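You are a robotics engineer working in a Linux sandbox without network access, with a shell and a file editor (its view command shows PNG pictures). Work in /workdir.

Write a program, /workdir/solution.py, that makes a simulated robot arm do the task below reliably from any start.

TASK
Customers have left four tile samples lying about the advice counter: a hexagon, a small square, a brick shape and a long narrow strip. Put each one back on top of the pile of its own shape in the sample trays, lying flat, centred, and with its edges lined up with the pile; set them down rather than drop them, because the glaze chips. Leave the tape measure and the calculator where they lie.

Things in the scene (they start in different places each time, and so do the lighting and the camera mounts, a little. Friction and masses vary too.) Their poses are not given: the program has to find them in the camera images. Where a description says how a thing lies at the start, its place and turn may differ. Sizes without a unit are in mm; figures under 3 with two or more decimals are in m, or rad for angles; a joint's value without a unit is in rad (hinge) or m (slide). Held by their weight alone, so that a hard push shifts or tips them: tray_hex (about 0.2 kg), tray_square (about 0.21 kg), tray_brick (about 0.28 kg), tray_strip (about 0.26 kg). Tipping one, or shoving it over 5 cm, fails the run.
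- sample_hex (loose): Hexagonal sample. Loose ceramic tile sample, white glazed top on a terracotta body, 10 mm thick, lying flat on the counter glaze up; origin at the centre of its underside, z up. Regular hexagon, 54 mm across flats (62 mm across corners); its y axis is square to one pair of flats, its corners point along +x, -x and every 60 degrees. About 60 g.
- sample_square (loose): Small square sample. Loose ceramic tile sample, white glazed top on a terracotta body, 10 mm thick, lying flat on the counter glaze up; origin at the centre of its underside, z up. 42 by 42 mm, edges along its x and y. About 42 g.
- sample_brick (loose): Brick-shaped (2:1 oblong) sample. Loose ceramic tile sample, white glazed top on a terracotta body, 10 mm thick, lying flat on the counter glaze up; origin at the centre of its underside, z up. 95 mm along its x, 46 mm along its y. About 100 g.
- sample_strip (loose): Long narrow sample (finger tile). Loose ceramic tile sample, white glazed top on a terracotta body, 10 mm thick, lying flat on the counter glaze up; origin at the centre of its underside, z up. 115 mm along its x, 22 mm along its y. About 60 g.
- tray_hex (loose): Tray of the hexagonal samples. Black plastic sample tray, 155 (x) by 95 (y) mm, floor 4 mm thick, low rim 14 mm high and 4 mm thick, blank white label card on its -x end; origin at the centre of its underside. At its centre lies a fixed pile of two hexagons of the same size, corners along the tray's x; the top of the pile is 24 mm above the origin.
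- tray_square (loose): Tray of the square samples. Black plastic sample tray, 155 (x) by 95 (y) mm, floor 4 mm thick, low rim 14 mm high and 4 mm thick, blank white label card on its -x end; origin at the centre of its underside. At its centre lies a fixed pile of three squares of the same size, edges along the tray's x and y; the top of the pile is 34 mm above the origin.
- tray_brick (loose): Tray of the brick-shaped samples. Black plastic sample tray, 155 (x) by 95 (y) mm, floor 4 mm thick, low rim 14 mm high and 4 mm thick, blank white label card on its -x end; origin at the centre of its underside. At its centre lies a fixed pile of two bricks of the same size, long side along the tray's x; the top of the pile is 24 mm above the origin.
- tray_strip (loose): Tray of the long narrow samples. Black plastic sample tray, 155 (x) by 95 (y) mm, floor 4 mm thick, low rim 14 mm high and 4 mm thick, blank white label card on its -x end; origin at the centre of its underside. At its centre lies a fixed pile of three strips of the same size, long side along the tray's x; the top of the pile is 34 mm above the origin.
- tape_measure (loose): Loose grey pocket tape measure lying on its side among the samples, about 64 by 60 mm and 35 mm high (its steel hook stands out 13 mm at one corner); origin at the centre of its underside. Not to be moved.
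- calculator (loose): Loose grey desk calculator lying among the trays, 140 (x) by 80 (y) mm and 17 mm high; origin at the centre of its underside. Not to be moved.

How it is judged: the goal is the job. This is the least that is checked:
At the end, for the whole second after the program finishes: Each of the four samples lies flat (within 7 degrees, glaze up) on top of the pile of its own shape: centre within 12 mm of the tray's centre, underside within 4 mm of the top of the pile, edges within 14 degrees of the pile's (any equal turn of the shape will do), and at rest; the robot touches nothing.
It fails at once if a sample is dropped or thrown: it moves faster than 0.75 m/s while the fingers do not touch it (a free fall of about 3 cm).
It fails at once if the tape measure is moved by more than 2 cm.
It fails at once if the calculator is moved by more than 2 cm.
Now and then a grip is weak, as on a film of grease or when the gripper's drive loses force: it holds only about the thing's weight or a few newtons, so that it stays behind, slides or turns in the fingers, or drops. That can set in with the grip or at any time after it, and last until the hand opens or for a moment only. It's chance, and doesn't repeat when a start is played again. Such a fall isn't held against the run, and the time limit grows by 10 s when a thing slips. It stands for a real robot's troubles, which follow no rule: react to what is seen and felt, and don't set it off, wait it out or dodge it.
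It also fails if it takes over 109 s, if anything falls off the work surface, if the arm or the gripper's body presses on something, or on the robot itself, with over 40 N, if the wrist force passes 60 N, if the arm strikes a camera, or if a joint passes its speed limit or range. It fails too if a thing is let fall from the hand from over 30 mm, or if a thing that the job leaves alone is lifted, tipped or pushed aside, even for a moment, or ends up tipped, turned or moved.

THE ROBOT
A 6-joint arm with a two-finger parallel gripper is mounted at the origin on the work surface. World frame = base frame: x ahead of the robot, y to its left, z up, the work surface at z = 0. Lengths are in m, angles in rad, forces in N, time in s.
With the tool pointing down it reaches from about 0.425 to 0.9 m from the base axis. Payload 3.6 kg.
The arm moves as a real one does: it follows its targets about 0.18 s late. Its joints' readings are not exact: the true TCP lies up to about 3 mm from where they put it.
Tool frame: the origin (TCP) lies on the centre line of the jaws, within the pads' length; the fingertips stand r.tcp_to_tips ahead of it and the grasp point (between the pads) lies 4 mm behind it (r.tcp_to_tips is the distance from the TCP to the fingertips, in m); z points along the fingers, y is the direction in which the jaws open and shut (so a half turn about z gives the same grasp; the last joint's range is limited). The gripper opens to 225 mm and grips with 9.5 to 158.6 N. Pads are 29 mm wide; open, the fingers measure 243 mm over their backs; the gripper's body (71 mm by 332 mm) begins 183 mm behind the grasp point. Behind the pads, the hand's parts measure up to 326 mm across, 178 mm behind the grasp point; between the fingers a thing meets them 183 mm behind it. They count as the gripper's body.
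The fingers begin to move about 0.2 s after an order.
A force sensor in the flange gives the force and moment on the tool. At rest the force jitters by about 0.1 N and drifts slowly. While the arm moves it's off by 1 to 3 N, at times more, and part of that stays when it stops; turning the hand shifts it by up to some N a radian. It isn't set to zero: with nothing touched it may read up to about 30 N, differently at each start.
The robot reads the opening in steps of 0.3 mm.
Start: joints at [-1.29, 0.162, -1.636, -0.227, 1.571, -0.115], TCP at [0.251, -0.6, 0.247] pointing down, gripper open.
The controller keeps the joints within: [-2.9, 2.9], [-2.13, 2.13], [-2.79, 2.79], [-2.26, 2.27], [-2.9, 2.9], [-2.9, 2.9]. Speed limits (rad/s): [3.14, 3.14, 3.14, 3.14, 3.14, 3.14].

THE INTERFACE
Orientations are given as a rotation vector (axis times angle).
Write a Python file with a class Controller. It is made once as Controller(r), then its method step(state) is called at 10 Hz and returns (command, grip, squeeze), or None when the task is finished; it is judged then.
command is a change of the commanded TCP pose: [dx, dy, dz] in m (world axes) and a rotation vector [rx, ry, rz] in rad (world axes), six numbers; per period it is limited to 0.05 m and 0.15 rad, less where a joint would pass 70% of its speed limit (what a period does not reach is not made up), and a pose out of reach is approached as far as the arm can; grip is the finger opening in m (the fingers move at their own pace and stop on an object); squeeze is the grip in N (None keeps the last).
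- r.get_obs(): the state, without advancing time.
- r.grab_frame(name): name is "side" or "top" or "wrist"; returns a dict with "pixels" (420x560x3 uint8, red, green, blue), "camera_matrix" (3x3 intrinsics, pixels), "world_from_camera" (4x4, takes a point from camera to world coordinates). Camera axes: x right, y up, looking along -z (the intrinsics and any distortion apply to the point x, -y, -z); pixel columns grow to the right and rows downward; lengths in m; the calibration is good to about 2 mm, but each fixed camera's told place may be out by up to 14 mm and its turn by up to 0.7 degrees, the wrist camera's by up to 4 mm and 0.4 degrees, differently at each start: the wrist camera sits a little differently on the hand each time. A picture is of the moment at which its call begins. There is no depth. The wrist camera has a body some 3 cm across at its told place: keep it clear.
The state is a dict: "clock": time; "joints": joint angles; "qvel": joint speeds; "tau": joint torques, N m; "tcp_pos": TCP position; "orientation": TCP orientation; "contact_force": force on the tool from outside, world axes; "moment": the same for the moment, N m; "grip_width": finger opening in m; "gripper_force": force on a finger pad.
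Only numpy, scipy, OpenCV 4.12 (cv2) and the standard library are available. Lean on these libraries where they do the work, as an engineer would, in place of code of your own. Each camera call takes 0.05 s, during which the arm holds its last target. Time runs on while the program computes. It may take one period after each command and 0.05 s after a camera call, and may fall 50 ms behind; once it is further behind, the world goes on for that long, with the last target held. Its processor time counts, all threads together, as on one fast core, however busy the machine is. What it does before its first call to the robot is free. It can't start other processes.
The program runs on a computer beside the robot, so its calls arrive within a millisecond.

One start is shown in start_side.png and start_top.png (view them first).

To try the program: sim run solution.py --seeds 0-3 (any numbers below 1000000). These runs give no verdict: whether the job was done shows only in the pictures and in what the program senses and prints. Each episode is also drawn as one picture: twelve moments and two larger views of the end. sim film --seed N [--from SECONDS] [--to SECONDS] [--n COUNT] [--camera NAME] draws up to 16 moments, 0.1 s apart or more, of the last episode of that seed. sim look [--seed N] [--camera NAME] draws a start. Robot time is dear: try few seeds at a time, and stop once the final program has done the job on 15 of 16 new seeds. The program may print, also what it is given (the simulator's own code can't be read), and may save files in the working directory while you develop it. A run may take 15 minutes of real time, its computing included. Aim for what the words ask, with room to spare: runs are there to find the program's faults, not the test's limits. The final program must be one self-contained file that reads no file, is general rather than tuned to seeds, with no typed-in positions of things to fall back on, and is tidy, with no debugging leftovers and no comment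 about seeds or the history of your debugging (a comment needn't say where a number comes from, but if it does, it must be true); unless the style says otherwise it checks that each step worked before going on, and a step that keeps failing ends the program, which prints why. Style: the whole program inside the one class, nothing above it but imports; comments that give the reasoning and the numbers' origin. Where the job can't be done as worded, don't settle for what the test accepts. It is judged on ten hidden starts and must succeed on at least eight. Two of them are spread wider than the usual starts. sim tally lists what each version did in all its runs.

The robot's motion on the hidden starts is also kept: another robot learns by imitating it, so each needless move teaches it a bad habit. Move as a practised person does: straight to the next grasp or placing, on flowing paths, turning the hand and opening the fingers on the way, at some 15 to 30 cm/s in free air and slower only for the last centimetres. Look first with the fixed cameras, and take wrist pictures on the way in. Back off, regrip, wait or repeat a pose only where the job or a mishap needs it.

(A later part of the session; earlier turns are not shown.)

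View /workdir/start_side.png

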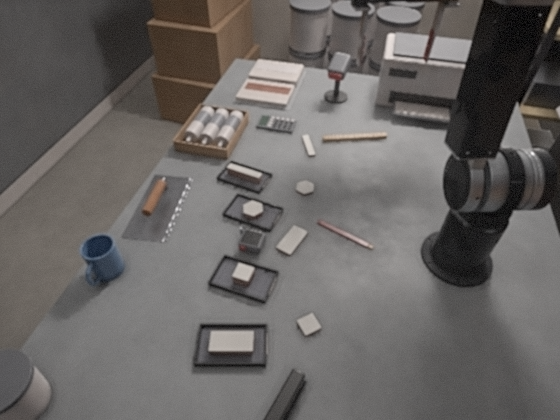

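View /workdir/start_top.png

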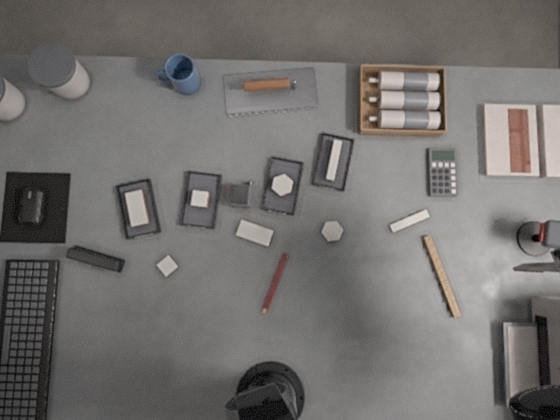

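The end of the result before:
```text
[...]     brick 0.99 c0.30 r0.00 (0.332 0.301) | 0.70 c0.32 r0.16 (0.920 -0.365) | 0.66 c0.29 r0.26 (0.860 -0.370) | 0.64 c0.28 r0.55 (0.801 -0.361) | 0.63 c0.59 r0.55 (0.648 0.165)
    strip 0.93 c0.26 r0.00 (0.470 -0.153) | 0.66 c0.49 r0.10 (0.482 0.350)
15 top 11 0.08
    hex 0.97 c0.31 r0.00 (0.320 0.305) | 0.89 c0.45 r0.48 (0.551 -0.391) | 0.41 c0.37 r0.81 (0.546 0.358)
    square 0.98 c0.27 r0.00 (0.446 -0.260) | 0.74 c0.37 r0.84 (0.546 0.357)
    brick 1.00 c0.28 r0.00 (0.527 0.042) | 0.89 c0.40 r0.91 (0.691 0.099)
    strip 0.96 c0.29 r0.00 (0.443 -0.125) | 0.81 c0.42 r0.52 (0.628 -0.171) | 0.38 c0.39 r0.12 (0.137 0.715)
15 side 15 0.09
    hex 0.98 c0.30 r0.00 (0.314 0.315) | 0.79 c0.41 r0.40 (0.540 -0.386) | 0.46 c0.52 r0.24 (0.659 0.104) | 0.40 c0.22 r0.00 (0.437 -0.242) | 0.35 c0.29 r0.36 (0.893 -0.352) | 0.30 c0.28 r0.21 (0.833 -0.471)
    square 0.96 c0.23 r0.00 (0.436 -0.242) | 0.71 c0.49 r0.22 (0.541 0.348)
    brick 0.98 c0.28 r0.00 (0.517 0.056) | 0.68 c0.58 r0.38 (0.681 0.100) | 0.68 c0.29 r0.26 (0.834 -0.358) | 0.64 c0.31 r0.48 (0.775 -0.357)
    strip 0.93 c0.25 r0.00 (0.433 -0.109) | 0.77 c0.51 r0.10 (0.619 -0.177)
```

```bash
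cd /workdir; sed '/^if __name__/,$d' per.py > exp1.py; cat >> exp1.py <<'E'
import pickle,time
class Controller(P):
    def __init__(s,r):
        P.__init__(s);s.r=r;s.g=s.run();s.log=[];s.fr=[];s.grip=.225;s.sq=30;s.moves=[];s.t=0;s.tag=''
    def tool(s,q):
        T=s.pose(q[:3],q[3]);T[:3,:3]=T[:3,:3]@np.diag([1,-1,-1.]);return T
    def step(s,st):
        s.st=st
        try: next(s.g)
        except StopIteration:
            pickle.dump((s.log,s.fr,s.obj),open('/workdir/data/e1_%d.pkl'%(s.id),'wb'));return None
        d=np.zeros(4)
        for t0,T,v in s.moves:
            f=lambda t:(lambda u:u-np.sin(2*np.pi*u)/2/np.pi*.5 if 0 else .5-.5*np.cos(np.pi*u))(np.clip((t-t0)/T,0,1))
            d+=v*(f(s.t+.1)-f(s.t))
        s.t+=.1;s.q=s.q+d
        s.log.append((s.tag,st,s.q.copy(),s.grip))
        return np.r_[d[:3],0,0,d[3]],s.grip,s.sq
    def add(s,dt,T,v): s.moves.append((s.t+dt,T,np.array(v,float)))
    def wait(s,T,every=0):
        for i in range(int(round(T*10))):
            if every and i%every==0: s.snap()
            yield
    def snap(s):
        f=s.r.grab_frame('wrist');s.fr.append((s.tag,s.st,f));return s.view(f)
    def refine(s,k,T):
        v=s.snap();b=[(np.hypot(x-T[0,3],y-T[1,3]),x,y,a) for _,kk,x,y,a in s.blobs(v) if kk==k]
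        d,x,y,a=min(b);assert d<.05
        U,sc,c=s.fit(v,s.m[k],s.pose([x,y,T[2,3]],a));print(k,U[:3,3]-T[:3,3],sc);return U
    def touch(s,zmin,v,th):
        f0=s.st['contact_force'][2]
        while s.q[2]>zmin and s.st['contact_force'][2]-f0<th:
            s.add(0,.1,[0,0,-v,0]);yield
        yield from s.wait(.8)
    def run(s):
        st=s.st;R=cv2.Rodrigues(st['orientation'])[0];s.q=np.r_[st['tcp_pos'],np.arctan2(R[1,0],R[0,0])]
        f=s.r.grab_frame('top');s.id=int(f['world_from_camera'][0,3]*1e4);v=s.view(f);s.fr.append(('top',st,f));s.snap();res=[]
        for _,k,x,y,a in s.blobs(v):
            T,sc,con=s.fit(v,s.m[k],s.pose([x,y,.02],a));res.append((k,sc,s.rimscore(v,k,T)[0],T))
        s.obj={}
        for k in s.SHAPES:
            a=max((r for r in res if r[0]==k),key=lambda r:r[1]-r[2])[3];b=max((r for r in res if r[0]==k),key=lambda r:r[1]+r[2])[3]
            a[2,3]=.01;b[2,3]=s.SHAPES[k][3];s.obj[k]=(a,b)
        yaw=lambda T:np.arctan2(T[1,0],T[0,0])
        near=lambda a,b,p:b+(a-b+p/2)%p-p/2
        for k in sorted(('brick','square'),key=lambda k:s.obj[k][0][1,3]):
            A,B=s.obj[k];per=2*np.pi/s.SHAPES[k][2]
            s.tag='app '+k;s.grip=s.SHAPES[k][1]+.022
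            g=np.r_[A[:2,3],.09,near(yaw(A),np.arctan2(A[1,3],A[0,3]),per)]
            T=max(1.5,np.linalg.norm((g-s.q)[:3])/.19);s.add(0,T,g-s.q);yield from s.wait(T+.6,4)
            A=s.refine(k,A);g=np.r_[A[:2,3],.016,near(yaw(A),s.q[3],per)]
            s.add(0,.5,(g-s.q)*[1,1,0,1]);s.add(0,1.2,(g-s.q)*[0,0,1,0]);yield from s.wait(1.6,4)
            s.tag='touch '+k;yield from s.touch(.002,.0005,2)
            s.add(0,.3,[0,0,.0115-s.q[2],0]);yield from s.wait(.6);s.snap()
            s.tag='close '+k;s.grip=0;yield from s.wait(1.2);s.snap()
            s.tag='lift '+k;s.add(0,.8,[0,0,.07,0]);yield from s.wait(.8,3)
            g=np.r_[B[:2,3],s.q[2],near(yaw(B),np.arctan2(B[1,3],B[0,3]),per)]
            s.tag='carry '+k;T=max(1.5,np.linalg.norm((g-s.q)[:3])/.19);s.add(0,T,g-s.q);yield from s.wait(T,3)
            dA=A[:2,3]-s.obj[k][0][:2,3]
            s.add(0,1,[*dA,B[2,3]+.0115+.004-s.q[2],0]);yield from s.wait(1.4,4)
            s.tag='set '+k;yield from s.touch(B[2,3]+.008,.0005,2)
            s.tag='open '+k;s.snap();s.grip=s.SHAPES[k][1]+.022;yield from s.wait(.8)
            s.tag='up '+k;s.add(0,.7,[0,0,.06,0]);yield from s.wait(.8,3)
E
sim run exp1.py --seeds 0-1; ls data | grep e1
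```

```text
seed 0: stopped at 8.46 s: the force at the wrist passed 60 N (8.46 s)
  peaks (forces smoothed over 0.04 s; joint_speed as a share of its limit): {'wrist_N': 62.08, 'joint_speed': 0.18}
  printed:
    square [-0.00827946 -0.00346084  0.        ] 0.8874877681503386
seed 1: stopped at 7.28 s: the force at the wrist passed 60 N (7.28 s)
  peaks (forces smoothed over 0.04 s; joint_speed as a share of its limit): {'wrist_N': 60.83, 'joint_speed': 0.21}
  printed:
    brick [ 0.00914718 -0.01925947  0.        ] 0.8983830630211267
seed 0 drawn, picture: /workdir/pics/film_18_0.png
seed 1 drawn, picture: /workdir/pics/film_18_1.png
2 run
```

View /workdir/pics/film_18_0.png

```bash
cd /workdir; sim film --seed 0 --from 5.4 --to 8.5 --n 12 --camera wrist
```

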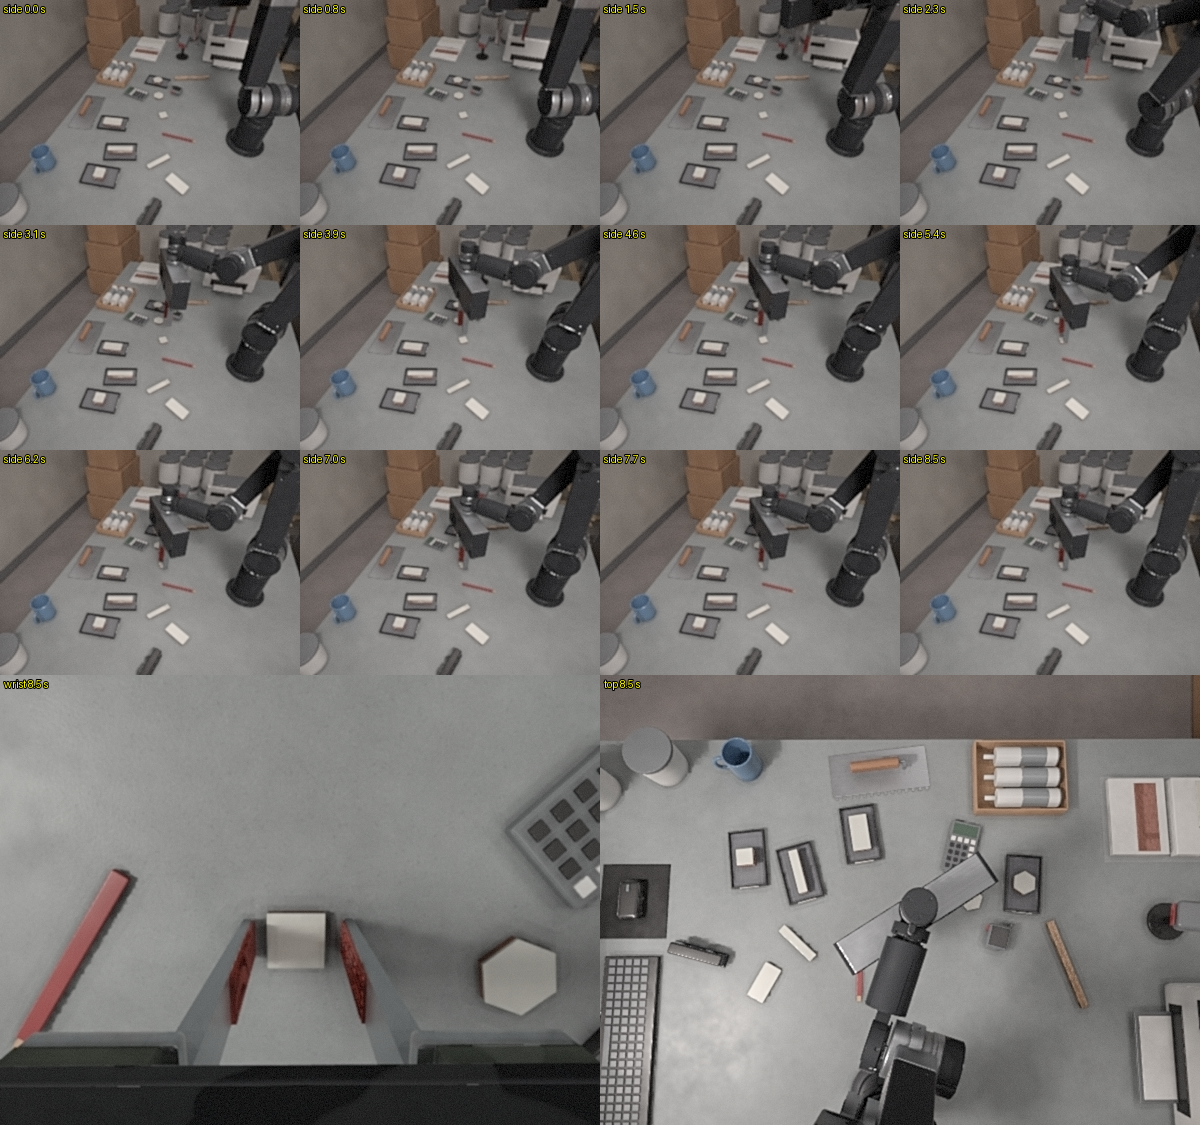

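```text
picture: /workdir/pics/part_0_0.png
```

```bash
cd /workdir; python3 - <<'E'
t=open('exp1.py').read()
t=t.replace("""            s.add(0,.1,[0,0,-v,0]);yield
        yield from s.wait(.8)""","""            s.add(0,.1,[0,0,-v,0]);yield
        s.add(0,.1,[0,0,back,0]);s.save()
        yield from s.wait(.8)
    def save(s): pickle.dump((s.log,s.fr,s.obj),open('/workdir/data/e1_%d.pkl'%(s.id),'wb'))""").replace("def touch(s,zmin,v,th)","def touch(s,zmin,v,th,back=0)")
t=t.replace("s.touch(.002,.0005,2)","s.touch(.004,.00012,2,.001)").replace("g=np.r_[A[:2,3],.016,","g=np.r_[A[:2,3],.012,").replace("s.touch(B[2,3]+.008,.0005,2)","s.touch(B[2,3]+.008,.0003,2)")
open('exp1.py','w').write(t)
E
sim run exp1.py --seeds 0-1; cat > a1.py <<'E'
import pickle,glob,numpy as np,cv2
np.set_printoptions(precision=2,suppress=True,linewidth=200)
for f in sorted(glob.glob('data/e1_*')):
    log,fr,obj=pickle.load(open(f,'rb'));print(f)
    for i,(tag,st,q,g) in enumerate(log):
        if i<175 and (not tag.startswith('touch') or any(l[0]!=tag for l in log[i:i+14])) and f==sorted(glob.glob('data/e1_*'))[0] or tag.startswith('set') or (tag.startswith('touch') and any(l[0]!=tag for l in log[i:i+11])):
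            print('%-12s %.2f'%(tag,st['clock']),'cmd',q[:3]*1e3,'err',(st['tcp_pos']-q[:3])*1e3,'F',st['contact_force']-log[0][1]['contact_force'],'w %.1f gf %.1f'%(st['grip_width']*1e3,st['gripper_force']))
E
python3 a1.py > a1.txt; head -c 29000 a1.txt
```

```text
seed 0: ran (47.4 s)
  peaks (forces smoothed over 0.04 s; joint_speed as a share of its limit): {'wrist_N': 12.48, 'joint_speed': 0.25}
  printed:
    square [-0.00827946 -0.00346084  0.        ] 0.8874877681503386
    brick [-0.01222898 -0.00438282  0.        ] 0.9214920689763694
seed 1: ran (45.3 s)
  peaks (forces smoothed over 0.04 s; joint_speed as a share of its limit): {'wrist_N': 12.83, 'joint_speed': 0.4}
  printed:
    brick [ 0.00914718 -0.01925947  0.        ] 0.8983830630211267
    square [ 0.01407649 -0.01939005  0.        ] 0.8878902741493294
seed 0 drawn, picture: /workdir/pics/film_20_0.png
seed 1 drawn, picture: /workdir/pics/film_20_1.png
2 run
data/e1_3390.pkl
app brick    0.00 cmd [ 250.96 -597.47  245.14] err [-0.41 -2.02  0.88] F [0. 0. 0.] w 224.9 gf 0.0
app brick    0.25 cmd [ 252.18 -591.45  242.51] err [-1.64 -8.03  3.51] F [-0.04 -0.02  0.04] w 224.9 gf 0.0
app brick    0.35 cmd [ 254.2  -581.57  238.19] err [ -3.81 -17.33   7.55] F [ 0.53 -1.34  1.79] w 224.9 gf 0.0
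app brick    0.45 cmd [ 256.95 -568.05  232.28] err [ -6.4  -26.88  11.45] F [-0.7  -1.19  1.06] w 216.6 gf 0.0
app brick    0.55 cmd [ 260.38 -551.21  224.91] err [ -8.09 -36.24  15.78] F [0.46 0.08 1.82] w 203.6 gf 0.0
app brick    0.70 cmd [ 264.41 -531.41  216.25] err [ -8.77 -41.22  18.2 ] F [ 0.57 -1.15 -0.32] w 183.4 gf 0.0
app brick    0.80 cmd [ 268.95 -509.12  206.5 ] err [-10.59 -51.3   22.78] F [ 0.   -1.88  1.3 ] w 170.1 gf 0.0
app brick    0.90 cmd [ 273.9  -484.83  195.88] err [-11.96 -58.89  26.19] F [ 0.5  -0.14  0.89] w 156.5 gf 0.0
app brick    1.00 cmd [ 279.14 -459.09  184.62] err [-12.96 -64.61  28.77] F [ 0.88 -0.8   2.25] w 142.9 gf 0.0
app brick    1.15 cmd [ 284.56 -432.5   172.99] err [-12.34 -61.49  27.36] F [-0.59 -0.93 -1.08] w 122.7 gf 0.0
app brick    1.25 cmd [ 290.03 -405.64  161.25] err [-13.5  -68.4   30.55] F [1.25 0.09 1.28] w 109.1 gf 0.0
app brick    1.35 cmd [ 295.42 -379.14  149.66] err [-13.84 -70.92  31.66] F [1.36 0.96 1.44] w 95.8 gf 0.0
app brick    1.45 cmd [ 300.63 -353.59  138.48] err [-13.63 -70.64  31.53] F [ 3.93  3.11 -0.37] w 82.3 gf 0.0
app brick    1.60 cmd [ 305.52 -329.57  127.98] err [-11.81 -60.16  26.8 ] F [ 0.45  3.88 -1.26] w 69.0 gf 0.0
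app brick    1.70 cmd [ 309.99 -307.62  118.38] err [-11.82 -61.44  27.48] F [0.42 1.01 0.12] w 68.1 gf 0.0
app brick    1.80 cmd [ 313.93 -288.25  109.91] err [-11.08 -57.97  25.89] F [0.75 4.32 2.13] w 68.1 gf 0.0
app brick    1.90 cmd [ 317.27 -271.88  102.75] err [ -9.88 -51.84  23.14] F [2.59 4.41 1.72] w 67.9 gf 0.0
app brick    2.05 cmd [ 319.91 -258.9    97.07] err [ -7.48 -37.79  16.83] F [1.67 4.01 0.48] w 67.9 gf 0.0
app brick    2.15 cmd [ 321.8 -249.6   93. ] err [ -6.28 -32.98  14.86] F [ 2.49  5.63 -0.09] w 67.9 gf 0.0
app brick    2.25 cmd [ 322.91 -244.18   90.64] err [ -4.68 -24.62  11.12] F [ 3.89  5.34 -0.73] w 67.9 gf 0.0
app brick    2.35 cmd [ 323.2  -242.73   90.  ] err [ -2.79 -14.77   6.77] F [2.51 5.65 0.41] w 67.9 gf 0.0
app brick    2.50 cmd [ 323.2  -242.73   90.  ] err [-0.89 -4.72  2.38] F [ 2.6   5.52 -0.01] w 67.9 gf 0.0
app brick    2.60 cmd [ 323.2  -242.73   90.  ] err [-0.24 -2.05  1.3 ] F [2.04 5.1  0.15] w 67.9 gf 0.0
app brick    2.70 cmd [ 323.2  -242.73   90.  ] err [-0.03 -0.91  0.79] F [2.08 4.41 0.48] w 67.9 gf 0.0
app brick    2.80 cmd [ 323.2  -242.73   90.  ] err [ 0.06 -0.55  0.64] F [1.99 4.47 0.4 ] w 67.9 gf 0.0
app brick    2.95 cmd [ 323.2  -242.73   90.  ] err [ 0.08 -0.41  0.59] F [1.96 4.47 0.16] w 67.9 gf 0.0
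app brick    3.05 cmd [ 323.2  -242.73   90.  ] err [ 0.06 -0.38  0.56] F [2.01 4.34 0.26] w 67.9 gf 0.0
app brick    3.15 cmd [ 324.08 -244.57   88.67] err [-0.79  1.5   1.88] F [2.06 4.45 0.36] w 67.9 gf 0.0
app brick    3.35 cmd [ 326.36 -249.38   84.77] err [-3.04  6.27  5.8 ] F [ 1.21  4.41 -0.74] w 67.9 gf 0.0
app brick    3.45 cmd [ 329.19 -255.33   78.58] err [-4.44 10.66 12.92] F [1.15 5.71 1.87] w 67.9 gf 0.0
app brick    3.55 cmd [ 331.48 -260.15   70.5 ] err [-4.6  13.1  18.57] F [1.92 6.46 0.43] w 67.9 gf 0.0
app brick    3.65 cmd [ 332.35 -261.99   61.09] err [-2.95 10.2  23.1 ] F [2.25 4.82 0.3 ] w 67.9 gf 0.0
app brick    3.80 cmd [ 332.35 -261.99   51.  ] err [-0.22  4.08 23.93] F [2.94 4.49 1.03] w 67.9 gf 0.0
app brick    3.90 cmd [ 332.35 -261.99   40.91] err [ 0.95  1.63 26.97] F [1.51 4.5  0.92] w 67.9 gf 0.0
app brick    4.00 cmd [ 332.35 -261.99   31.5 ] err [ 1.49  0.48 27.47] F [1.83 4.85 0.16] w 67.9 gf 0.0
app brick    4.10 cmd [ 332.35 -261.99   23.42] err [ 1.66  0.08 25.83] F [1.8  4.83 0.28] w 67.9 gf 0.0
app brick    4.25 cmd [ 332.35 -261.99   17.23] err [ 1.55  0.09 19.56] F [2.14 3.97 0.15] w 67.9 gf 0.0
app brick    4.35 cmd [ 332.35 -261.99   13.33] err [ 1.65 -0.01 16.65] F [2.46 4.57 1.08] w 67.9 gf 0.0
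app brick    4.45 cmd [ 332.35 -261.99   12.  ] err [ 1.61  0.04 11.46] F [1.94 4.51 0.59] w 67.9 gf 0.0
app brick    4.55 cmd [ 332.35 -261.99   12.  ] err [1.52 0.17 6.37] F [3.76 5.66 0.58] w 67.9 gf 0.0
app brick    4.70 cmd [ 332.35 -261.99   12.  ] err [ 0.82 -0.03  2.19] F [ 2.3   4.27 -0.09] w 67.9 gf 0.0
app brick    4.80 cmd [ 332.35 -261.99   12.  ] err [ 0.54 -0.19  1.27] F [2.39 4.97 0.7 ] w 67.9 gf 0.0
app brick    4.90 cmd [ 332.35 -261.99   12.  ] err [ 0.36 -0.33  0.93] F [2.23 4.72 0.89] w 67.9 gf 0.0
touch brick  10.20 cmd [ 332.35 -261.99    6.88] err [ 0.07 -0.3  -0.27] F [-2.44  8.07 12.01] w 68.1 gf 5.5
touch brick  10.30 cmd [ 332.35 -261.99    6.88] err [ 0.1  -0.38 -0.22] F [-2.59  8.16 11.91] w 68.1 gf 5.5
touch brick  10.40 cmd [ 332.35 -261.99    6.88] err [ 0.06 -0.34 -0.26] F [-2.47  8.34 11.89] w 68.1 gf 5.5
touch brick  10.50 cmd [ 332.35 -261.99    6.88] err [ 0.08 -0.35 -0.25] F [-2.63  8.09 11.92] w 68.1 gf 5.5
touch brick  10.60 cmd [ 332.35 -261.99    6.88] err [ 0.11 -0.35 -0.23] F [-2.44  8.02 11.91] w 68.1 gf 5.5
touch brick  10.70 cmd [ 332.35 -261.99    6.88] err [ 0.09 -0.36 -0.23] F [-2.48  8.1  12.01] w 68.1 gf 5.5
touch brick  10.80 cmd [ 332.35 -261.99    6.88] err [ 0.07 -0.34 -0.26] F [-2.63  8.06 11.89] w 68.1 gf 5.5
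touch brick  10.90 cmd [ 332.35 -261.99    8.03] err [ 0.09 -0.34 -1.4 ] F [-2.47  8.1  12.01] w 68.1 gf 5.5
touch brick  11.00 cmd [ 332.35 -261.99   10.34] err [ 0.11 -0.36 -3.69] F [-2.57  7.96 11.83] w 68.1 gf 5.5
touch brick  11.10 cmd [ 332.35 -261.99   11.5 ] err [-0.04 -0.21 -4.82] F [4.09 2.01 3.61] w 68.1 gf 0.7
touch brick  11.20 cmd [ 332.35 -261.99   11.5 ] err [-1.59  1.55 -4.87] F [2.57 4.26 1.33] w 67.9 gf 0.4
touch brick  11.30 cmd [ 332.35 -261.99   11.5 ] err [-2.96  3.07 -4.27] F [ 1.51  5.23 -0.63] w 67.9 gf 0.0
touch brick  11.40 cmd [ 332.35 -261.99   11.5 ] err [-2.04  2.05 -2.36] F [ 2.75  4.43 -0.12] w 67.9 gf 0.0
close brick  11.50 cmd [ 332.35 -261.99   11.5 ] err [-1.09  1.   -0.97] F [2.21 4.49 0.12] w 67.9 gf 0.0
close brick  11.65 cmd [ 332.35 -261.99   11.5 ] err [-0.41  0.21 -0.02] F [2.16 4.53 0.05] w 67.9 gf 0.0
close brick  11.75 cmd [ 332.35 -261.99   11.5 ] err [-0.17 -0.03  0.27] F [ 2.24  4.8  -0.01] w 67.9 gf 0.0
close brick  11.85 cmd [ 332.35 -261.99   11.5 ] err [-0.08 -0.12  0.37] F [2.25 4.73 0.05] w 59.6 gf 0.0
close brick  11.95 cmd [ 332.35 -261.99   11.5 ] err [-0.03 -0.25  0.46] F [ 2.32  4.2  -0.07] w 46.8 gf 0.0
close brick  12.05 cmd [ 332.35 -261.99   11.5 ] err [ 0.02 -0.25  0.49] F [ 1.92  4.52 -0.51] w 45.4 gf 30.0
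close brick  12.15 cmd [ 332.35 -261.99   11.5 ] err [ 0.03 -0.26  0.51] F [ 1.95  4.64 -0.64] w 45.4 gf 30.0
close brick  12.25 cmd [ 332.35 -261.99   11.5 ] err [ 0.02 -0.29  0.5 ] F [ 2.2   4.65 -0.57] w 45.4 gf 30.0
close brick  12.35 cmd [ 332.35 -261.99   11.5 ] err [ 0.01 -0.24  0.49] F [ 2.13  4.45 -0.49] w 45.4 gf 30.0
close brick  12.45 cmd [ 332.35 -261.99   11.5 ] err [-0.   -0.28  0.49] F [ 2.13  4.48 -0.42] w 45.4 gf 30.0
close brick  12.55 cmd [ 332.35 -261.99   11.5 ] err [ 0.01 -0.27  0.49] F [ 2.04  4.6  -0.52] w 45.4 gf 30.0
close brick  12.65 cmd [ 332.35 -261.99   11.5 ] err [ 0.03 -0.28  0.51] F [ 2.08  4.67 -0.39] w 45.4 gf 30.0
lift brick   12.75 cmd [ 332.35 -261.99   14.16] err [ 0.04 -0.27 -2.16] F [ 1.96  4.52 -0.58] w 45.4 gf 30.0
lift brick   12.95 cmd [ 332.35 -261.99   21.75] err [-0.   -0.28 -9.6 ] F [ 2.08  4.76 -1.16] w 45.4 gf 30.0
lift brick   13.05 cmd [ 332.35 -261.99   33.11] err [ -0.05  -0.21 -19.27] F [ 1.79  4.86 -1.93] w 45.4 gf 30.0
lift brick   13.15 cmd [ 332.35 -261.99   46.5 ] err [ -0.09  -0.18 -27.74] F [ 1.94  5.41 -1.85] w 45.4 gf 30.0
lift brick   13.30 cmd [ 332.35 -261.99   59.89] err [  0.16  -0.43 -29.62] F [ 2.82  5.57 -1.76] w 45.4 gf 30.0
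lift brick   13.40 cmd [ 332.35 -261.99   71.25] err [  0.13  -0.38 -31.46] F [ 2.16  4.27 -2.34] w 45.4 gf 30.0
lift brick   13.50 cmd [ 332.35 -261.99   78.84] err [  0.27  -0.55 -27.19] F [ 1.48  4.83 -1.18] w 45.4 gf 30.0
lift brick   13.65 cmd [ 332.35 -261.99   81.5 ] err [  0.38  -0.68 -14.41] F [ 3.04  4.59 -1.14] w 45.4 gf 30.0
carry brick  13.75 cmd [ 334.5  -261.44   81.5 ] err [-1.93 -1.04 -7.35] F [ 2.99  4.39 -0.2 ] w 45.4 gf 30.0
carry brick  13.90 cmd [ 340.85 -259.82   81.5 ] err [-8.29 -2.64 -1.26] F [ 2.14  4.96 -0.61] w 45.4 gf 30.0
carry brick  14.00 cmd [ 351.13 -257.21   81.5 ] err [-17.9   -5.56   0.01] F [ 1.05  3.97 -1.94] w 45.4 gf 30.0
carry brick  14.10 cmd [ 364.88 -253.71   81.5 ] err [-27.04  -8.78   2.29] F [0.74 4.4  0.63] w 45.4 gf 30.0
carry brick  14.25 cmd [ 381.52 -249.48   81.5 ] err [-34.1   -9.     1.47] F [0.59 3.58 0.89] w 45.4 gf 30.0
carry brick  14.35 cmd [ 400.29 -244.7    81.5 ] err [-43.54 -10.31   0.35] F [ 0.07  4.63 -0.97] w 45.4 gf 30.0
carry brick  14.45 cmd [ 420.4  -239.58   81.5 ] err [-49.13 -12.39   0.53] F [-0.42  6.28 -1.37] w 45.4 gf 30.0
carry brick  14.60 cmd [ 440.96 -234.35   81.5 ] err [-47.36 -12.19   0.51] F [ 1.53  5.74 -1.69] w 45.4 gf 30.0
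carry brick  14.70 cmd [ 461.06 -229.23   81.5 ] err [-51.73 -13.39   0.5 ] F [ 1.74  4.99 -1.2 ] w 45.4 gf 30.0
carry brick  14.80 cmd [ 479.84 -224.45   81.5 ] err [-51.92 -13.64   0.56] F [ 2.3   5.09 -1.14] w 45.4 gf 30.0
carry brick  14.95 cmd [ 496.47 -220.22   81.5 ] err [-42.41 -11.77   1.01] F [ 0.26  4.87 -1.94] w 45.4 gf 30.0
carry brick  15.05 cmd [ 510.23 -216.72   81.5 ] err [-39.78 -11.89   1.68] F [ 1.34  6.3  -0.67] w 45.4 gf 30.0
carry brick  15.15 cmd [ 520.51 -214.11   81.5 ] err [-32.89 -11.     2.44] F [ 2.02  5.05 -0.84] w 45.4 gf 30.0
carry brick  15.30 cmd [ 526.86 -212.49   81.5 ] err [-20.53  -7.17   1.94] F [ 1.35  7.23 -1.6 ] w 45.4 gf 30.0
carry brick  15.40 cmd [ 529.01 -211.94   81.5 ] err [-14.04  -4.76   1.3 ] F [ 2.52  6.47 -0.52] w 45.4 gf 30.0
carry brick  15.50 cmd [ 529.23 -212.41   80.47] err [-6.98 -2.17  2.11] F [ 2.83  6.79 -1.16] w 45.4 gf 30.0
carry brick  15.65 cmd [ 529.88 -213.78   77.49] err [-2.13  0.86  4.75] F [ 1.55  6.79 -1.02] w 45.4 gf 30.0
carry brick  15.75 cmd [ 530.89 -215.91   72.84] err [-2.33  3.22  8.4 ] F [ 1.51  7.31 -0.59] w 45.4 gf 30.0
carry brick  15.85 cmd [ 532.17 -218.6    66.99] err [-4.37  6.33 11.08] F [ 0.05  7.42 -1.89] w 45.4 gf 30.0
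carry brick  15.95 cmd [ 533.58 -221.57   60.5 ] err [-3.4   7.94 14.92] F [1.5  6.42 0.04] w 45.4 gf 30.0
carry brick  16.10 cmd [ 534.99 -224.55   54.01] err [-0.88  7.61 16.66] F [ 0.87  6.64 -0.58] w 45.4 gf 30.0
carry brick  16.20 cmd [ 536.27 -227.23   48.16] err [-0.02  6.86 18.65] F [ 0.87  7.34 -0.03] w 45.4 gf 30.0
carry brick  16.30 cmd [ 537.28 -229.36   43.51] err [-0.44  5.97 17.01] F [ 1.67  7.7  -0.37] w 45.4 gf 30.0
carry brick  16.40 cmd [ 537.93 -230.73   40.53] err [-1.02  4.81 13.16] F [ 1.59  7.01 -0.82] w 45.4 gf 30.0
carry brick  16.55 cmd [ 538.15 -231.2    39.5 ] err [-0.78  2.32  6.79] F [ 1.31  6.78 -1.31] w 45.4 gf 30.0
carry brick  16.65 cmd [ 538.15 -231.2    39.5 ] err [-0.33  0.99  3.81] F [ 1.62  6.65 -0.7 ] w 45.4 gf 30.0
carry brick  16.75 cmd [ 538.15 -231.2    39.5 ] err [-0.06  0.17  1.87] F [ 1.29  6.81 -0.51] w 45.4 gf 30.0
carry brick  16.85 cmd [ 538.15 -231.2    39.5 ] err [ 0.07 -0.16  1.02] F [ 1.65  6.71 -0.84] w 45.4 gf 30.0
carry brick  17.00 cmd [ 538.15 -231.2    39.5 ] err [ 0.15 -0.33  0.72] F [ 1.56  6.86 -0.36] w 45.4 gf 30.0
set brick    17.10 cmd [ 538.15 -231.2    39.2 ] err [ 0.13 -0.33  0.95] F [ 1.51  6.91 -0.52] w 45.4 gf 30.0
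set brick    17.20 cmd [ 538.15 -231.2    38.9 ] err [ 0.12 -0.33  1.18] F [ 1.61  6.77 -0.59] w 45.4 gf 30.0
set brick    17.30 cmd [ 538.15 -231.2    38.6 ] err [ 0.09 -0.31  1.29] F [ 1.38  6.91 -0.55] w 45.4 gf 30.0
set brick    17.40 cmd [ 538.15 -231.2    38.3 ] err [ 0.08 -0.3   1.33] F [ 1.62  6.63 -0.63] w 45.4 gf 30.0
set brick    17.50 cmd [ 538.15 -231.2    38.  ] err [ 0.09 -0.3   1.35] F [ 1.75  6.84 -0.71] w 45.4 gf 30.0
set brick    17.60 cmd [ 538.15 -231.2    37.7 ] err [ 0.09 -0.31  1.34] F [ 1.63  6.75 -0.39] w 45.4 gf 30.0
set brick    17.70 cmd [ 538.15 -231.2    37.4 ] err [ 0.08 -0.32  1.33] F [ 1.79  7.07 -0.76] w 45.4 gf 30.0
set brick    17.80 cmd [ 538.15 -231.2    37.1 ] err [ 0.08 -0.3   1.32] F [ 1.44  6.99 -0.63] w 45.4 gf 30.0
set brick    17.90 cmd [ 538.15 -231.2    36.8 ] err [ 0.08 -0.3   1.33] F [ 1.8   7.11 -0.61] w 45.4 gf 30.0
set brick    18.00 cmd [ 538.15 -231.2    36.5 ] err [ 0.05 -0.34  1.33] F [ 1.6   7.01 -0.33] w 45.4 gf 30.0
set brick    18.10 cmd [ 538.15 -231.2    36.2 ] err [ 0.06 -0.31  1.32] F [ 1.87  6.9  -0.47] w 45.4 gf 30.0
set brick    18.20 cmd [ 538.15 -231.2    35.9 ] err [ 0.06 -0.3   1.33] F [ 1.8   6.78 -0.29] w 45.4 gf 30.0
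set brick    18.30 cmd [ 538.15 -231.2    35.6 ] err [ 0.08 -0.29  1.32] F [ 1.8   6.79 -0.47] w 45.4 gf 30.0
set brick    18.40 cmd [ 538.15 -231.2    35.3 ] err [ 0.07 -0.31  1.32] F [ 1.92  6.56 -0.49] w 45.4 gf 30.0
set brick    18.50 cmd [ 538.15 -231.2    35.  ] err [ 0.07 -0.3   1.32] F [ 1.41  6.63 -0.19] w 45.4 gf 30.0
set brick    18.60 cmd [ 538.15 -231.2    34.7 ] err [ 0.06 -0.3   1.31] F [ 1.38  6.73 -0.48] w 45.4 gf 30.0
set brick    18.70 cmd [ 538.15 -231.2    34.4 ] err [ 0.06 -0.3   1.32] F [ 1.81  6.62 -0.37] w 45.4 gf 30.0
set brick    18.80 cmd [ 538.15 -231.2    34.4 ] err [ 0.13 -0.35  1.09] F [1.02 6.95 2.07] w 45.4 gf 30.0
set brick    18.90 cmd [ 538.15 -231.2    34.4 ] err [ 0.36 -0.48  1.09] F [0.09 7.33 5.64] w 45.4 gf 30.0
set brick    19.00 cmd [ 538.15 -231.2    34.4 ] err [ 0.5  -0.55  1.09] F [-0.39  7.66  6.81] w 45.4 gf 30.0
set brick    19.10 cmd [ 538.15 -231.2    34.4 ] err [ 0.52 -0.57  1.09] F [-0.4   7.83  7.03] w 45.4 gf 30.0
set brick    19.20 cmd [ 538.15 -231.2    34.4 ] err [ 0.52 -0.53  1.05] F [-0.7   7.72  7.47] w 45.4 gf 30.0
set brick    19.30 cmd [ 538.15 -231.2    34.4 ] err [ 0.51 -0.61  1.08] F [-0.81  7.7   7.44] w 45.4 gf 30.0
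set brick    19.40 cmd [ 538.15 -231.2    34.4 ] err [ 0.53 -0.59  1.1 ] F [-0.6   7.76  7.4 ] w 45.4 gf 30.0
set brick    19.50 cmd [ 538.15 -231.2    34.4 ] err [ 0.51 -0.57  1.07] F [-0.84  7.81  7.56] w 45.4 gf 30.0
touch square 31.55 cmd [583.73 -97.73   6.4 ] err [ 0.07 -0.35 -0.23] F [-2.03  3.3   7.29] w 64.0 gf 3.3
touch square 31.65 cmd [583.73 -97.73   6.4 ] err [ 0.09 -0.33 -0.21] F [-2.26  3.5   7.39] w 64.0 gf 3.3
touch square 31.75 cmd [583.73 -97.73   6.4 ] err [ 0.1  -0.35 -0.22] F [-2.06  3.26  7.17] w 64.0 gf 3.3
touch square 31.85 cmd [583.73 -97.73   6.4 ] err [ 0.07 -0.35 -0.23] F [-2.15  3.52  7.19] w 64.0 gf 3.3
touch square 31.95 cmd [583.73 -97.73   7.68] err [ 0.09 -0.34 -1.5 ] F [-2.19  3.3   7.23] w 64.0 gf 3.3
touch square 32.05 cmd [583.73 -97.73  10.23] err [ 0.1  -0.34 -4.05] F [-2.14  3.3   7.19] w 64.0 gf 3.3
touch square 32.15 cmd [583.73 -97.73  11.5 ] err [ 0.05 -0.33 -5.35] F [-2.19  3.31  7.28] w 64.0 gf 3.3
touch square 32.25 cmd [583.73 -97.73  11.5 ] err [-0.28 -0.25 -5.28] F [4.17 0.58 2.82] w 64.0 gf 0.7
touch square 32.35 cmd [583.73 -97.73  11.5 ] err [-2.44  0.42 -5.21] F [0.89 1.87 0.15] w 64.0 gf 0.0
touch square 32.45 cmd [583.73 -97.73  11.5 ] err [-3.11  0.64 -4.06] F [1.31 2.02 0.31] w 64.0 gf 0.0
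set square   39.70 cmd [511.82 412.67  49.2 ] err [ 0.06 -0.15  0.92] F [1.23 7.71 0.42] w 41.6 gf 30.0
set square   39.80 cmd [511.82 412.67  48.9 ] err [ 0.04 -0.17  1.16] F [1.05 7.74 0.56] w 41.6 gf 30.0
set square   39.90 cmd [511.82 412.67  48.6 ] err [ 0.04 -0.17  1.29] F [0.83 7.32 0.32] w 41.6 gf 30.0
set square   40.00 cmd [511.82 412.67  48.3 ] err [ 0.04 -0.22  1.34] F [0.97 7.52 0.12] w 41.6 gf 30.0
set square   40.10 cmd [511.82 412.67  48.  ] err [ 0.05 -0.22  1.33] F [0.92 7.27 0.4 ] w 41.6 gf 30.0
set square   40.20 cmd [511.82 412.67  47.7 ] err [ 0.06 -0.27  1.32] F [1.13 7.71 0.29] w 41.6 gf 30.0
set square   40.30 cmd [511.82 412.67  47.4 ] err [ 0.01 -0.22  1.31] F [1.12 7.42 0.25] w 41.6 gf 30.0
set square   40.40 cmd [511.82 412.67  47.1 ] err [ 0.01 -0.19  1.3 ] F [1.05 7.27 0.56] w 41.6 gf 30.0
set square   40.50 cmd [511.82 412.67  46.8 ] err [-0.  -0.2  1.3] F [1.18 7.46 0.42] w 41.6 gf 30.0
set square   40.60 cmd [511.82 412.67  46.5 ] err [ 0.02 -0.22  1.29] F [1.29 7.52 0.34] w 41.6 gf 30.0
set square   40.70 cmd [511.82 412.67  46.2 ] err [ 0.03 -0.17  1.33] F [1.22 7.39 0.31] w 41.6 gf 30.0
set square   40.80 cmd [511.82 412.67  45.9 ] err [ 0.01 -0.23  1.29] F [1.25 7.52 0.38] w 41.6 gf 30.0
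set square   40.90 cmd [511.82 412.67  45.6 ] err [ 0.02 -0.23  1.3 ] F [1.38 7.73 0.32] w 41.6 gf 30.0
set square   41.00 cmd [511.82 412.67  45.3 ] err [ 0.04 -0.23  1.32] F [1.59 7.59 0.52] w 41.6 gf 30.0
set square   41.10 cmd [511.82 412.67  45.  ] err [ 0.02 -0.2   1.34] F [1.32 7.45 0.51] w 41.6 gf 30.0
set square   41.20 cmd [511.82 412.67  44.7 ] err [ 0.05 -0.21  1.33] F [1.57 7.4  0.6 ] w 41.6 gf 30.0
set square   41.30 cmd [511.82 412.67  44.4 ] err [-0.   -0.22  1.29] F [1.52 7.56 0.68] w 41.6 gf 30.0
set square   41.40 cmd [511.82 412.67  44.4 ] err [ 0.18 -0.14  1.19] F [0.23 6.89 3.79] w 41.6 gf 30.0
set square   41.50 cmd [511.82 412.67  44.4 ] err [ 0.37 -0.    1.21] F [-0.38  6.21  6.84] w 41.6 gf 30.0
set square   41.60 cmd [511.82 412.67  44.4 ] err [0.46 0.06 1.17] F [-0.58  6.27  7.43] w 41.6 gf 30.0
set square   41.70 cmd [511.82 412.67  44.4 ] err [0.51 0.11 1.2 ] F [-0.9   6.19  7.69] w 41.6 gf 30.0
set square   41.80 cmd [511.82 412.67  44.4 ] err [0.51 0.07 1.18] F [-1.17  6.05  8.04] w 41.6 gf 30.0
set square   41.90 cmd [511.82 412.67  44.4 ] err [0.5  0.1  1.21] F [-1.24  5.97  8.03] w 41.6 gf 30.0
set square   42.00 cmd [511.82 412.67  44.4 ] err [0.52 0.08 1.18] F [-1.13  5.89  8.19] w 41.6 gf 30.0
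set square   42.10 cmd [511.82 412.67  44.4 ] err [0.5  0.07 1.19] F [-1.1   5.91  7.98] w 41.6 gf 30.0
data/e1_3664.pkl
touch square 11.65 cmd [434.7  -66.96   6.88] err [ 0.14 -0.32 -0.26] F [-15.19  -6.88  11.41] w 64.0 gf 5.4
touch square 11.75 cmd [434.7  -66.96   6.88] err [ 0.12 -0.35 -0.26] F [-15.16  -7.18  11.38] w 64.0 gf 5.4
touch square 11.85 cmd [434.7  -66.96   6.88] err [ 0.14 -0.3  -0.27] F [-15.27  -7.1   11.43] w 64.0 gf 5.4
touch square 11.95 cmd [434.7  -66.96   6.88] err [ 0.13 -0.3  -0.26] F [-15.13  -7.08  11.15] w 64.0 gf 5.4
touch square 12.05 cmd [434.7  -66.96   8.03] err [ 0.14 -0.33 -1.42] F [-15.34  -7.02  11.33] w 64.0 gf 5.4
touch square 12.15 cmd [434.7  -66.96  10.34] err [ 0.14 -0.3  -3.73] F [-15.12  -7.03  11.36] w 64.0 gf 5.4
touch square 12.25 cmd [434.7  -66.96  11.5 ] err [ 0.02 -0.28 -4.88] F [-6.12 -8.73  4.61] w 64.0 gf 1.8
touch square 12.35 cmd [434.7  -66.96  11.5 ] err [-1.98  0.39 -4.9 ] F [-8.14 -7.87  0.87] w 64.0 gf 0.1
touch square 12.45 cmd [434.7  -66.96  11.5 ] err [-3.98  1.08 -4.34] F [-10.38  -7.62   0.51] w 64.0 gf 0.0
touch square 12.55 cmd [434.7  -66.96  11.5 ] err [-3.13  0.76 -2.64] F [-9.46 -7.28  0.69] w 64.0 gf 0.0
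set square   19.55 cmd [620.   374.48  49.2 ] err [ 0.1  -0.16  0.88] F [-8.53 -3.79 -0.1 ] w 41.6 gf 30.0
set square   19.65 cmd [620.   374.48  48.9 ] err [ 0.07 -0.19  1.11] F [-8.41 -3.62  0.22] w 41.6 gf 30.0
set square   19.75 cmd [620.   374.48  48.6 ] err [ 0.08 -0.18  1.26] F [-8.56 -3.78  0.17] w 41.6 gf 30.0
set square   19.85 cmd [620.   374.48  48.3 ] err [ 0.09 -0.16  1.33] F [-8.63 -3.84  0.03] w 41.6 gf 30.0
set square   19.95 cmd [620.   374.48  48.  ] err [ 0.04 -0.2   1.27] F [-8.58 -3.92  0.35] w 41.6 gf 30.0
set square   20.05 cmd [620.   374.48  47.7 ] err [ 0.04 -0.18  1.26] F [-8.58 -3.78  0.01] w 41.6 gf 30.0
set square   20.15 cmd [620.   374.48  47.4 ] err [ 0.03 -0.19  1.26] F [-8.24 -3.89  0.45] w 41.6 gf 30.0
set square   20.25 cmd [620.   374.48  47.1 ] err [ 0.05 -0.18  1.28] F [-8.48 -3.66  0.24] w 41.6 gf 30.0
set square   20.35 cmd [620.   374.48  46.8 ] err [ 0.06 -0.18  1.29] F [-8.47 -3.75  0.2 ] w 41.6 gf 30.0
set square   20.45 cmd [620.   374.48  46.5 ] err [ 0.04 -0.18  1.29] F [-8.4  -3.75  0.25] w 41.6 gf 30.0
set square   20.55 cmd [620.   374.48  46.2 ] err [ 0.04 -0.18  1.27] F [-8.33 -3.93  0.07] w 41.6 gf 30.0
set square   20.65 cmd [620.   374.48  45.9 ] err [ 0.07 -0.18  1.29] F [-8.14 -3.83  0.14] w 41.6 gf 30.0
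set square   20.75 cmd [620.   374.48  45.6 ] err [ 0.06 -0.19  1.31] F [-8.32 -3.83  0.16] w 41.6 gf 30.0
set square   20.85 cmd [620.   374.48  45.3 ] err [ 0.07 -0.18  1.31] F [-8.36 -3.96  0.51] w 41.6 gf 30.0
set square   20.95 cmd [620.   374.48  45.  ] err [ 0.06 -0.19  1.3 ] F [-8.43 -3.74  0.28] w 41.6 gf 30.0
set square   21.05 cmd [620.   374.48  44.7 ] err [ 0.06 -0.21  1.29] F [-8.54 -3.84  0.3 ] w 41.6 gf 30.0
set square   21.15 cmd [620.   374.48  44.4 ] err [ 0.05 -0.2   1.28] F [-8.27 -3.65  0.25] w 41.6 gf 30.0
set square   21.25 cmd [620.   374.48  44.1 ] err [ 0.02 -0.19  1.29] F [-8.25 -3.82  0.33] w 41.6 gf 30.0
set square   21.35 cmd [620.   374.48  44.1 ] err [ 0.07 -0.17  1.02] F [-9.   -4.09  2.32] w 41.6 gf 30.0
set square   21.45 cmd [620.   374.48  44.1 ] err [ 0.32 -0.07  1.06] F [-9.17 -4.21  4.09] w 41.6 gf 30.0
set square   21.55 cmd [620.   374.48  44.1 ] err [ 0.37 -0.03  1.02] F [-10.12  -4.13   5.52] w 41.6 gf 30.0
set square   21.65 cmd [620.   374.48  44.1 ] err [ 0.45 -0.06  1.03] F [-9.82 -4.16  6.04] w 41.6 gf 30.0
set square   21.75 cmd [620.   374.48  44.1 ] err [ 0.43 -0.02  1.02] F [-9.97 -4.12  5.86] w 41.6 gf 30.0
set square   21.85 cmd [620.   374.48  44.1 ] err [ 0.41 -0.02  1.  ] F [-9.76 -4.45  6.08] w 41.6 gf 30.0
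set square   21.95 cmd [620.   374.48  44.1 ] err [ 0.46 -0.04  1.03] F [-10.04  -4.54   6.  ] w 41.6 gf 30.0
set square   22.05 cmd [620.   374.48  44.1 ] err [ 0.44 -0.02  1.03] F [-9.99 -4.45  6.17] w 41.6 gf 30.0
touch brick  33.80 cmd [285.24 313.36   7.  ] err [ 0.04 -0.15 -0.3 ] F [-8.83 -3.01  9.73] w 68.1 gf 4.5
touch brick  33.90 cmd [285.24 313.36   7.  ] err [ 0.04 -0.14 -0.29] F [-8.81 -3.06  9.74] w 68.1 gf 4.5
touch brick  34.00 cmd [285.24 313.36   7.  ] err [ 0.04 -0.13 -0.29] F [-8.81 -3.14  9.95] w 68.1 gf 4.5
touch brick  34.10 cmd [285.24 313.36   7.  ] err [ 0.02 -0.14 -0.3 ] F [-8.95 -3.05  9.62] w 68.1 gf 4.5
touch brick  34.20 cmd [285.24 313.36   8.13] err [ 0.05 -0.14 -1.41] F [-8.88 -2.95  9.71] w 68.1 gf 4.5
touch brick  34.30 cmd [285.24 313.36  10.38] err [ 0.04 -0.17 -3.67] F [-8.91 -3.11  9.72] w 68.1 gf 4.5
touch brick  34.40 cmd [285.24 313.36  11.5 ] err [-0.11 -0.26 -4.79] F [-3.74  0.28  2.6 ] w 68.1 gf 1.1
touch brick  34.50 cmd [285.24 313.36  11.5 ] err [-2.02 -1.74 -4.84] F [-4.02  0.14  1.6 ] w 67.9 gf 0.0
touch brick  34.60 cmd [285.24 313.36  11.5 ] err [-3.51 -2.9  -4.15] F [-5.94 -1.55 -0.11] w 67.9 gf 0.0
touch brick  34.70 cmd [285.24 313.36  11.5 ] err [-2.43 -2.05 -2.27] F [-5.4  -0.76  0.66] w 67.9 gf 0.0
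set brick    41.60 cmd [679.16  66.59  39.2 ] err [ 0.17 -0.43  0.92] F [-8.4  -4.15 -0.51] w 45.7 gf 15.3
set brick    41.70 cmd [679.16  66.59  38.9 ] err [ 0.14 -0.46  1.15] F [-8.43 -4.19 -0.36] w 45.7 gf 15.3
set brick    41.80 cmd [679.16  66.59  38.6 ] err [ 0.12 -0.47  1.25] F [-8.54 -4.4  -0.19] w 45.7 gf 15.3
set brick    41.90 cmd [679.16  66.59  38.3 ] err [ 0.1  -0.47  1.29] F [-8.54 -4.57 -0.25] w 45.7 gf 15.3
set brick    42.00 cmd [679.16  66.59  38.  ] err [ 0.08 -0.43  1.29] F [-8.38 -4.32 -0.33] w 45.7 gf 15.3
set brick    42.10 cmd [679.16  66.59  37.7 ] err [ 0.09 -0.44  1.3 ] F [-8.56 -4.39 -0.54] w 45.7 gf 15.3
set brick    42.20 cmd [679.16  66.59  37.4 ] err [ 0.08 -0.45  1.29] F [-8.47 -4.08 -0.67] w 45.7 gf 15.3
set brick    42.30 cmd [679.16  66.59  37.1 ] err [ 0.1  -0.43  1.3 ] F [-8.45 -4.64 -0.56] w 45.7 gf 15.3
set brick    42.40 cmd [679.16  66.59  36.8 ] err [ 0.06 -0.44  1.28] F [-8.68 -4.39 -0.42] w 45.7 gf 15.3
set brick    42.50 cmd [679.16  66.59  36.5 ] err [ 0.09 -0.48  1.3 ] F [-8.76 -4.7  -0.53] w 45.7 gf 15.3
set brick    42.60 cmd [679.16  66.59  36.2 ] err [ 0.13 -0.46  1.36] F [-8.74 -4.69 -0.33] w 45.7 gf 15.3
set brick    42.70 cmd [679.16  66.59  35.9 ] err [ 0.11 -0.45  1.32] F [-8.36 -4.42 -0.33] w 45.7 gf 15.3
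set brick    42.80 cmd [679.16  66.59  35.6 ] err [ 0.05 -0.45  1.26] F [-8.42 -4.36 -0.32] w 45.7 gf 15.3
set brick    42.90 cmd [679.16  66.59  35.3 ] err [ 0.08 -0.45  1.29] F [-8.52 -4.07 -0.48] w 45.7 gf 15.3
set brick    43.00 cmd [679.16  66.59  35.  ] err [ 0.07 -0.48  1.28] F [-8.53 -4.41 -0.17] w 45.7 gf 15.3
set brick    43.10 cmd [679.16  66.59  34.7 ] err [ 0.1  -0.43  1.31] F [-8.49 -4.62 -0.27] w 45.7 gf 15.3
set brick    43.20 cmd [679.16  66.59  34.4 ] err [ 0.08 -0.46  1.3 ] F [-8.66 -4.17 -0.42] w 45.7 gf 15.3
set brick    43.30 cmd [679.16  66.59  34.1 ] err [ 0.07 -0.46  1.27] F [-8.55 -4.6   0.14] w 45.7 gf 15.3
set brick    43.40 cmd [679.16  66.59  33.8 ] err [ 0.21 -0.47  1.41] F [-8.84 -4.56  1.14] w 45.7 gf 15.3
set brick    43.50 cmd [679.16  66.59  33.8 ] err [ 0.29 -0.45  1.21] F [-8.73 -3.73  1.92] w 45.7 gf 15.3
set brick    43.60 cmd [679.16  66.59  33.8 ] err [ 0.33 -0.46  0.97] F [-8.84 -3.79  1.78] w 45.7 gf 15.3
set brick    43.70 cmd [679.16  66.59  33.8 ] err [ 0.27 -0.48  0.75] F [-8.67 -3.97  1.92] w 45.7 gf 15.3
set brick    43.80 cmd [679.16  66.59  33.8 ] err [ 0.19 -0.48  0.61] F [-8.74 -4.1   2.03] w 45.7 gf 15.3
set brick    43.90 cmd [679.16  66.59  33.8 ] err [ 0.19 -0.46  0.59] F [-8.58 -4.28  1.86] w 45.7 gf 15.3
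set brick    44.00 cmd [679.16  66.59  33.8 ] err [ 0.16 -0.47  0.58] F [-8.37 -4.54  1.83] w 45.7 gf 15.3
set brick    44.10 cmd [679.16  66.59  33.8 ] err [ 0.14 -0.47  0.53] F [-8.3  -4.65  1.87] w 45.7 gf 15.3
set brick    44.20 cmd [679.16  66.59  33.8 ] err [ 0.13 -0.45  0.53] F [-8.36 -4.54  1.78] w 45.7 gf 15.3
```

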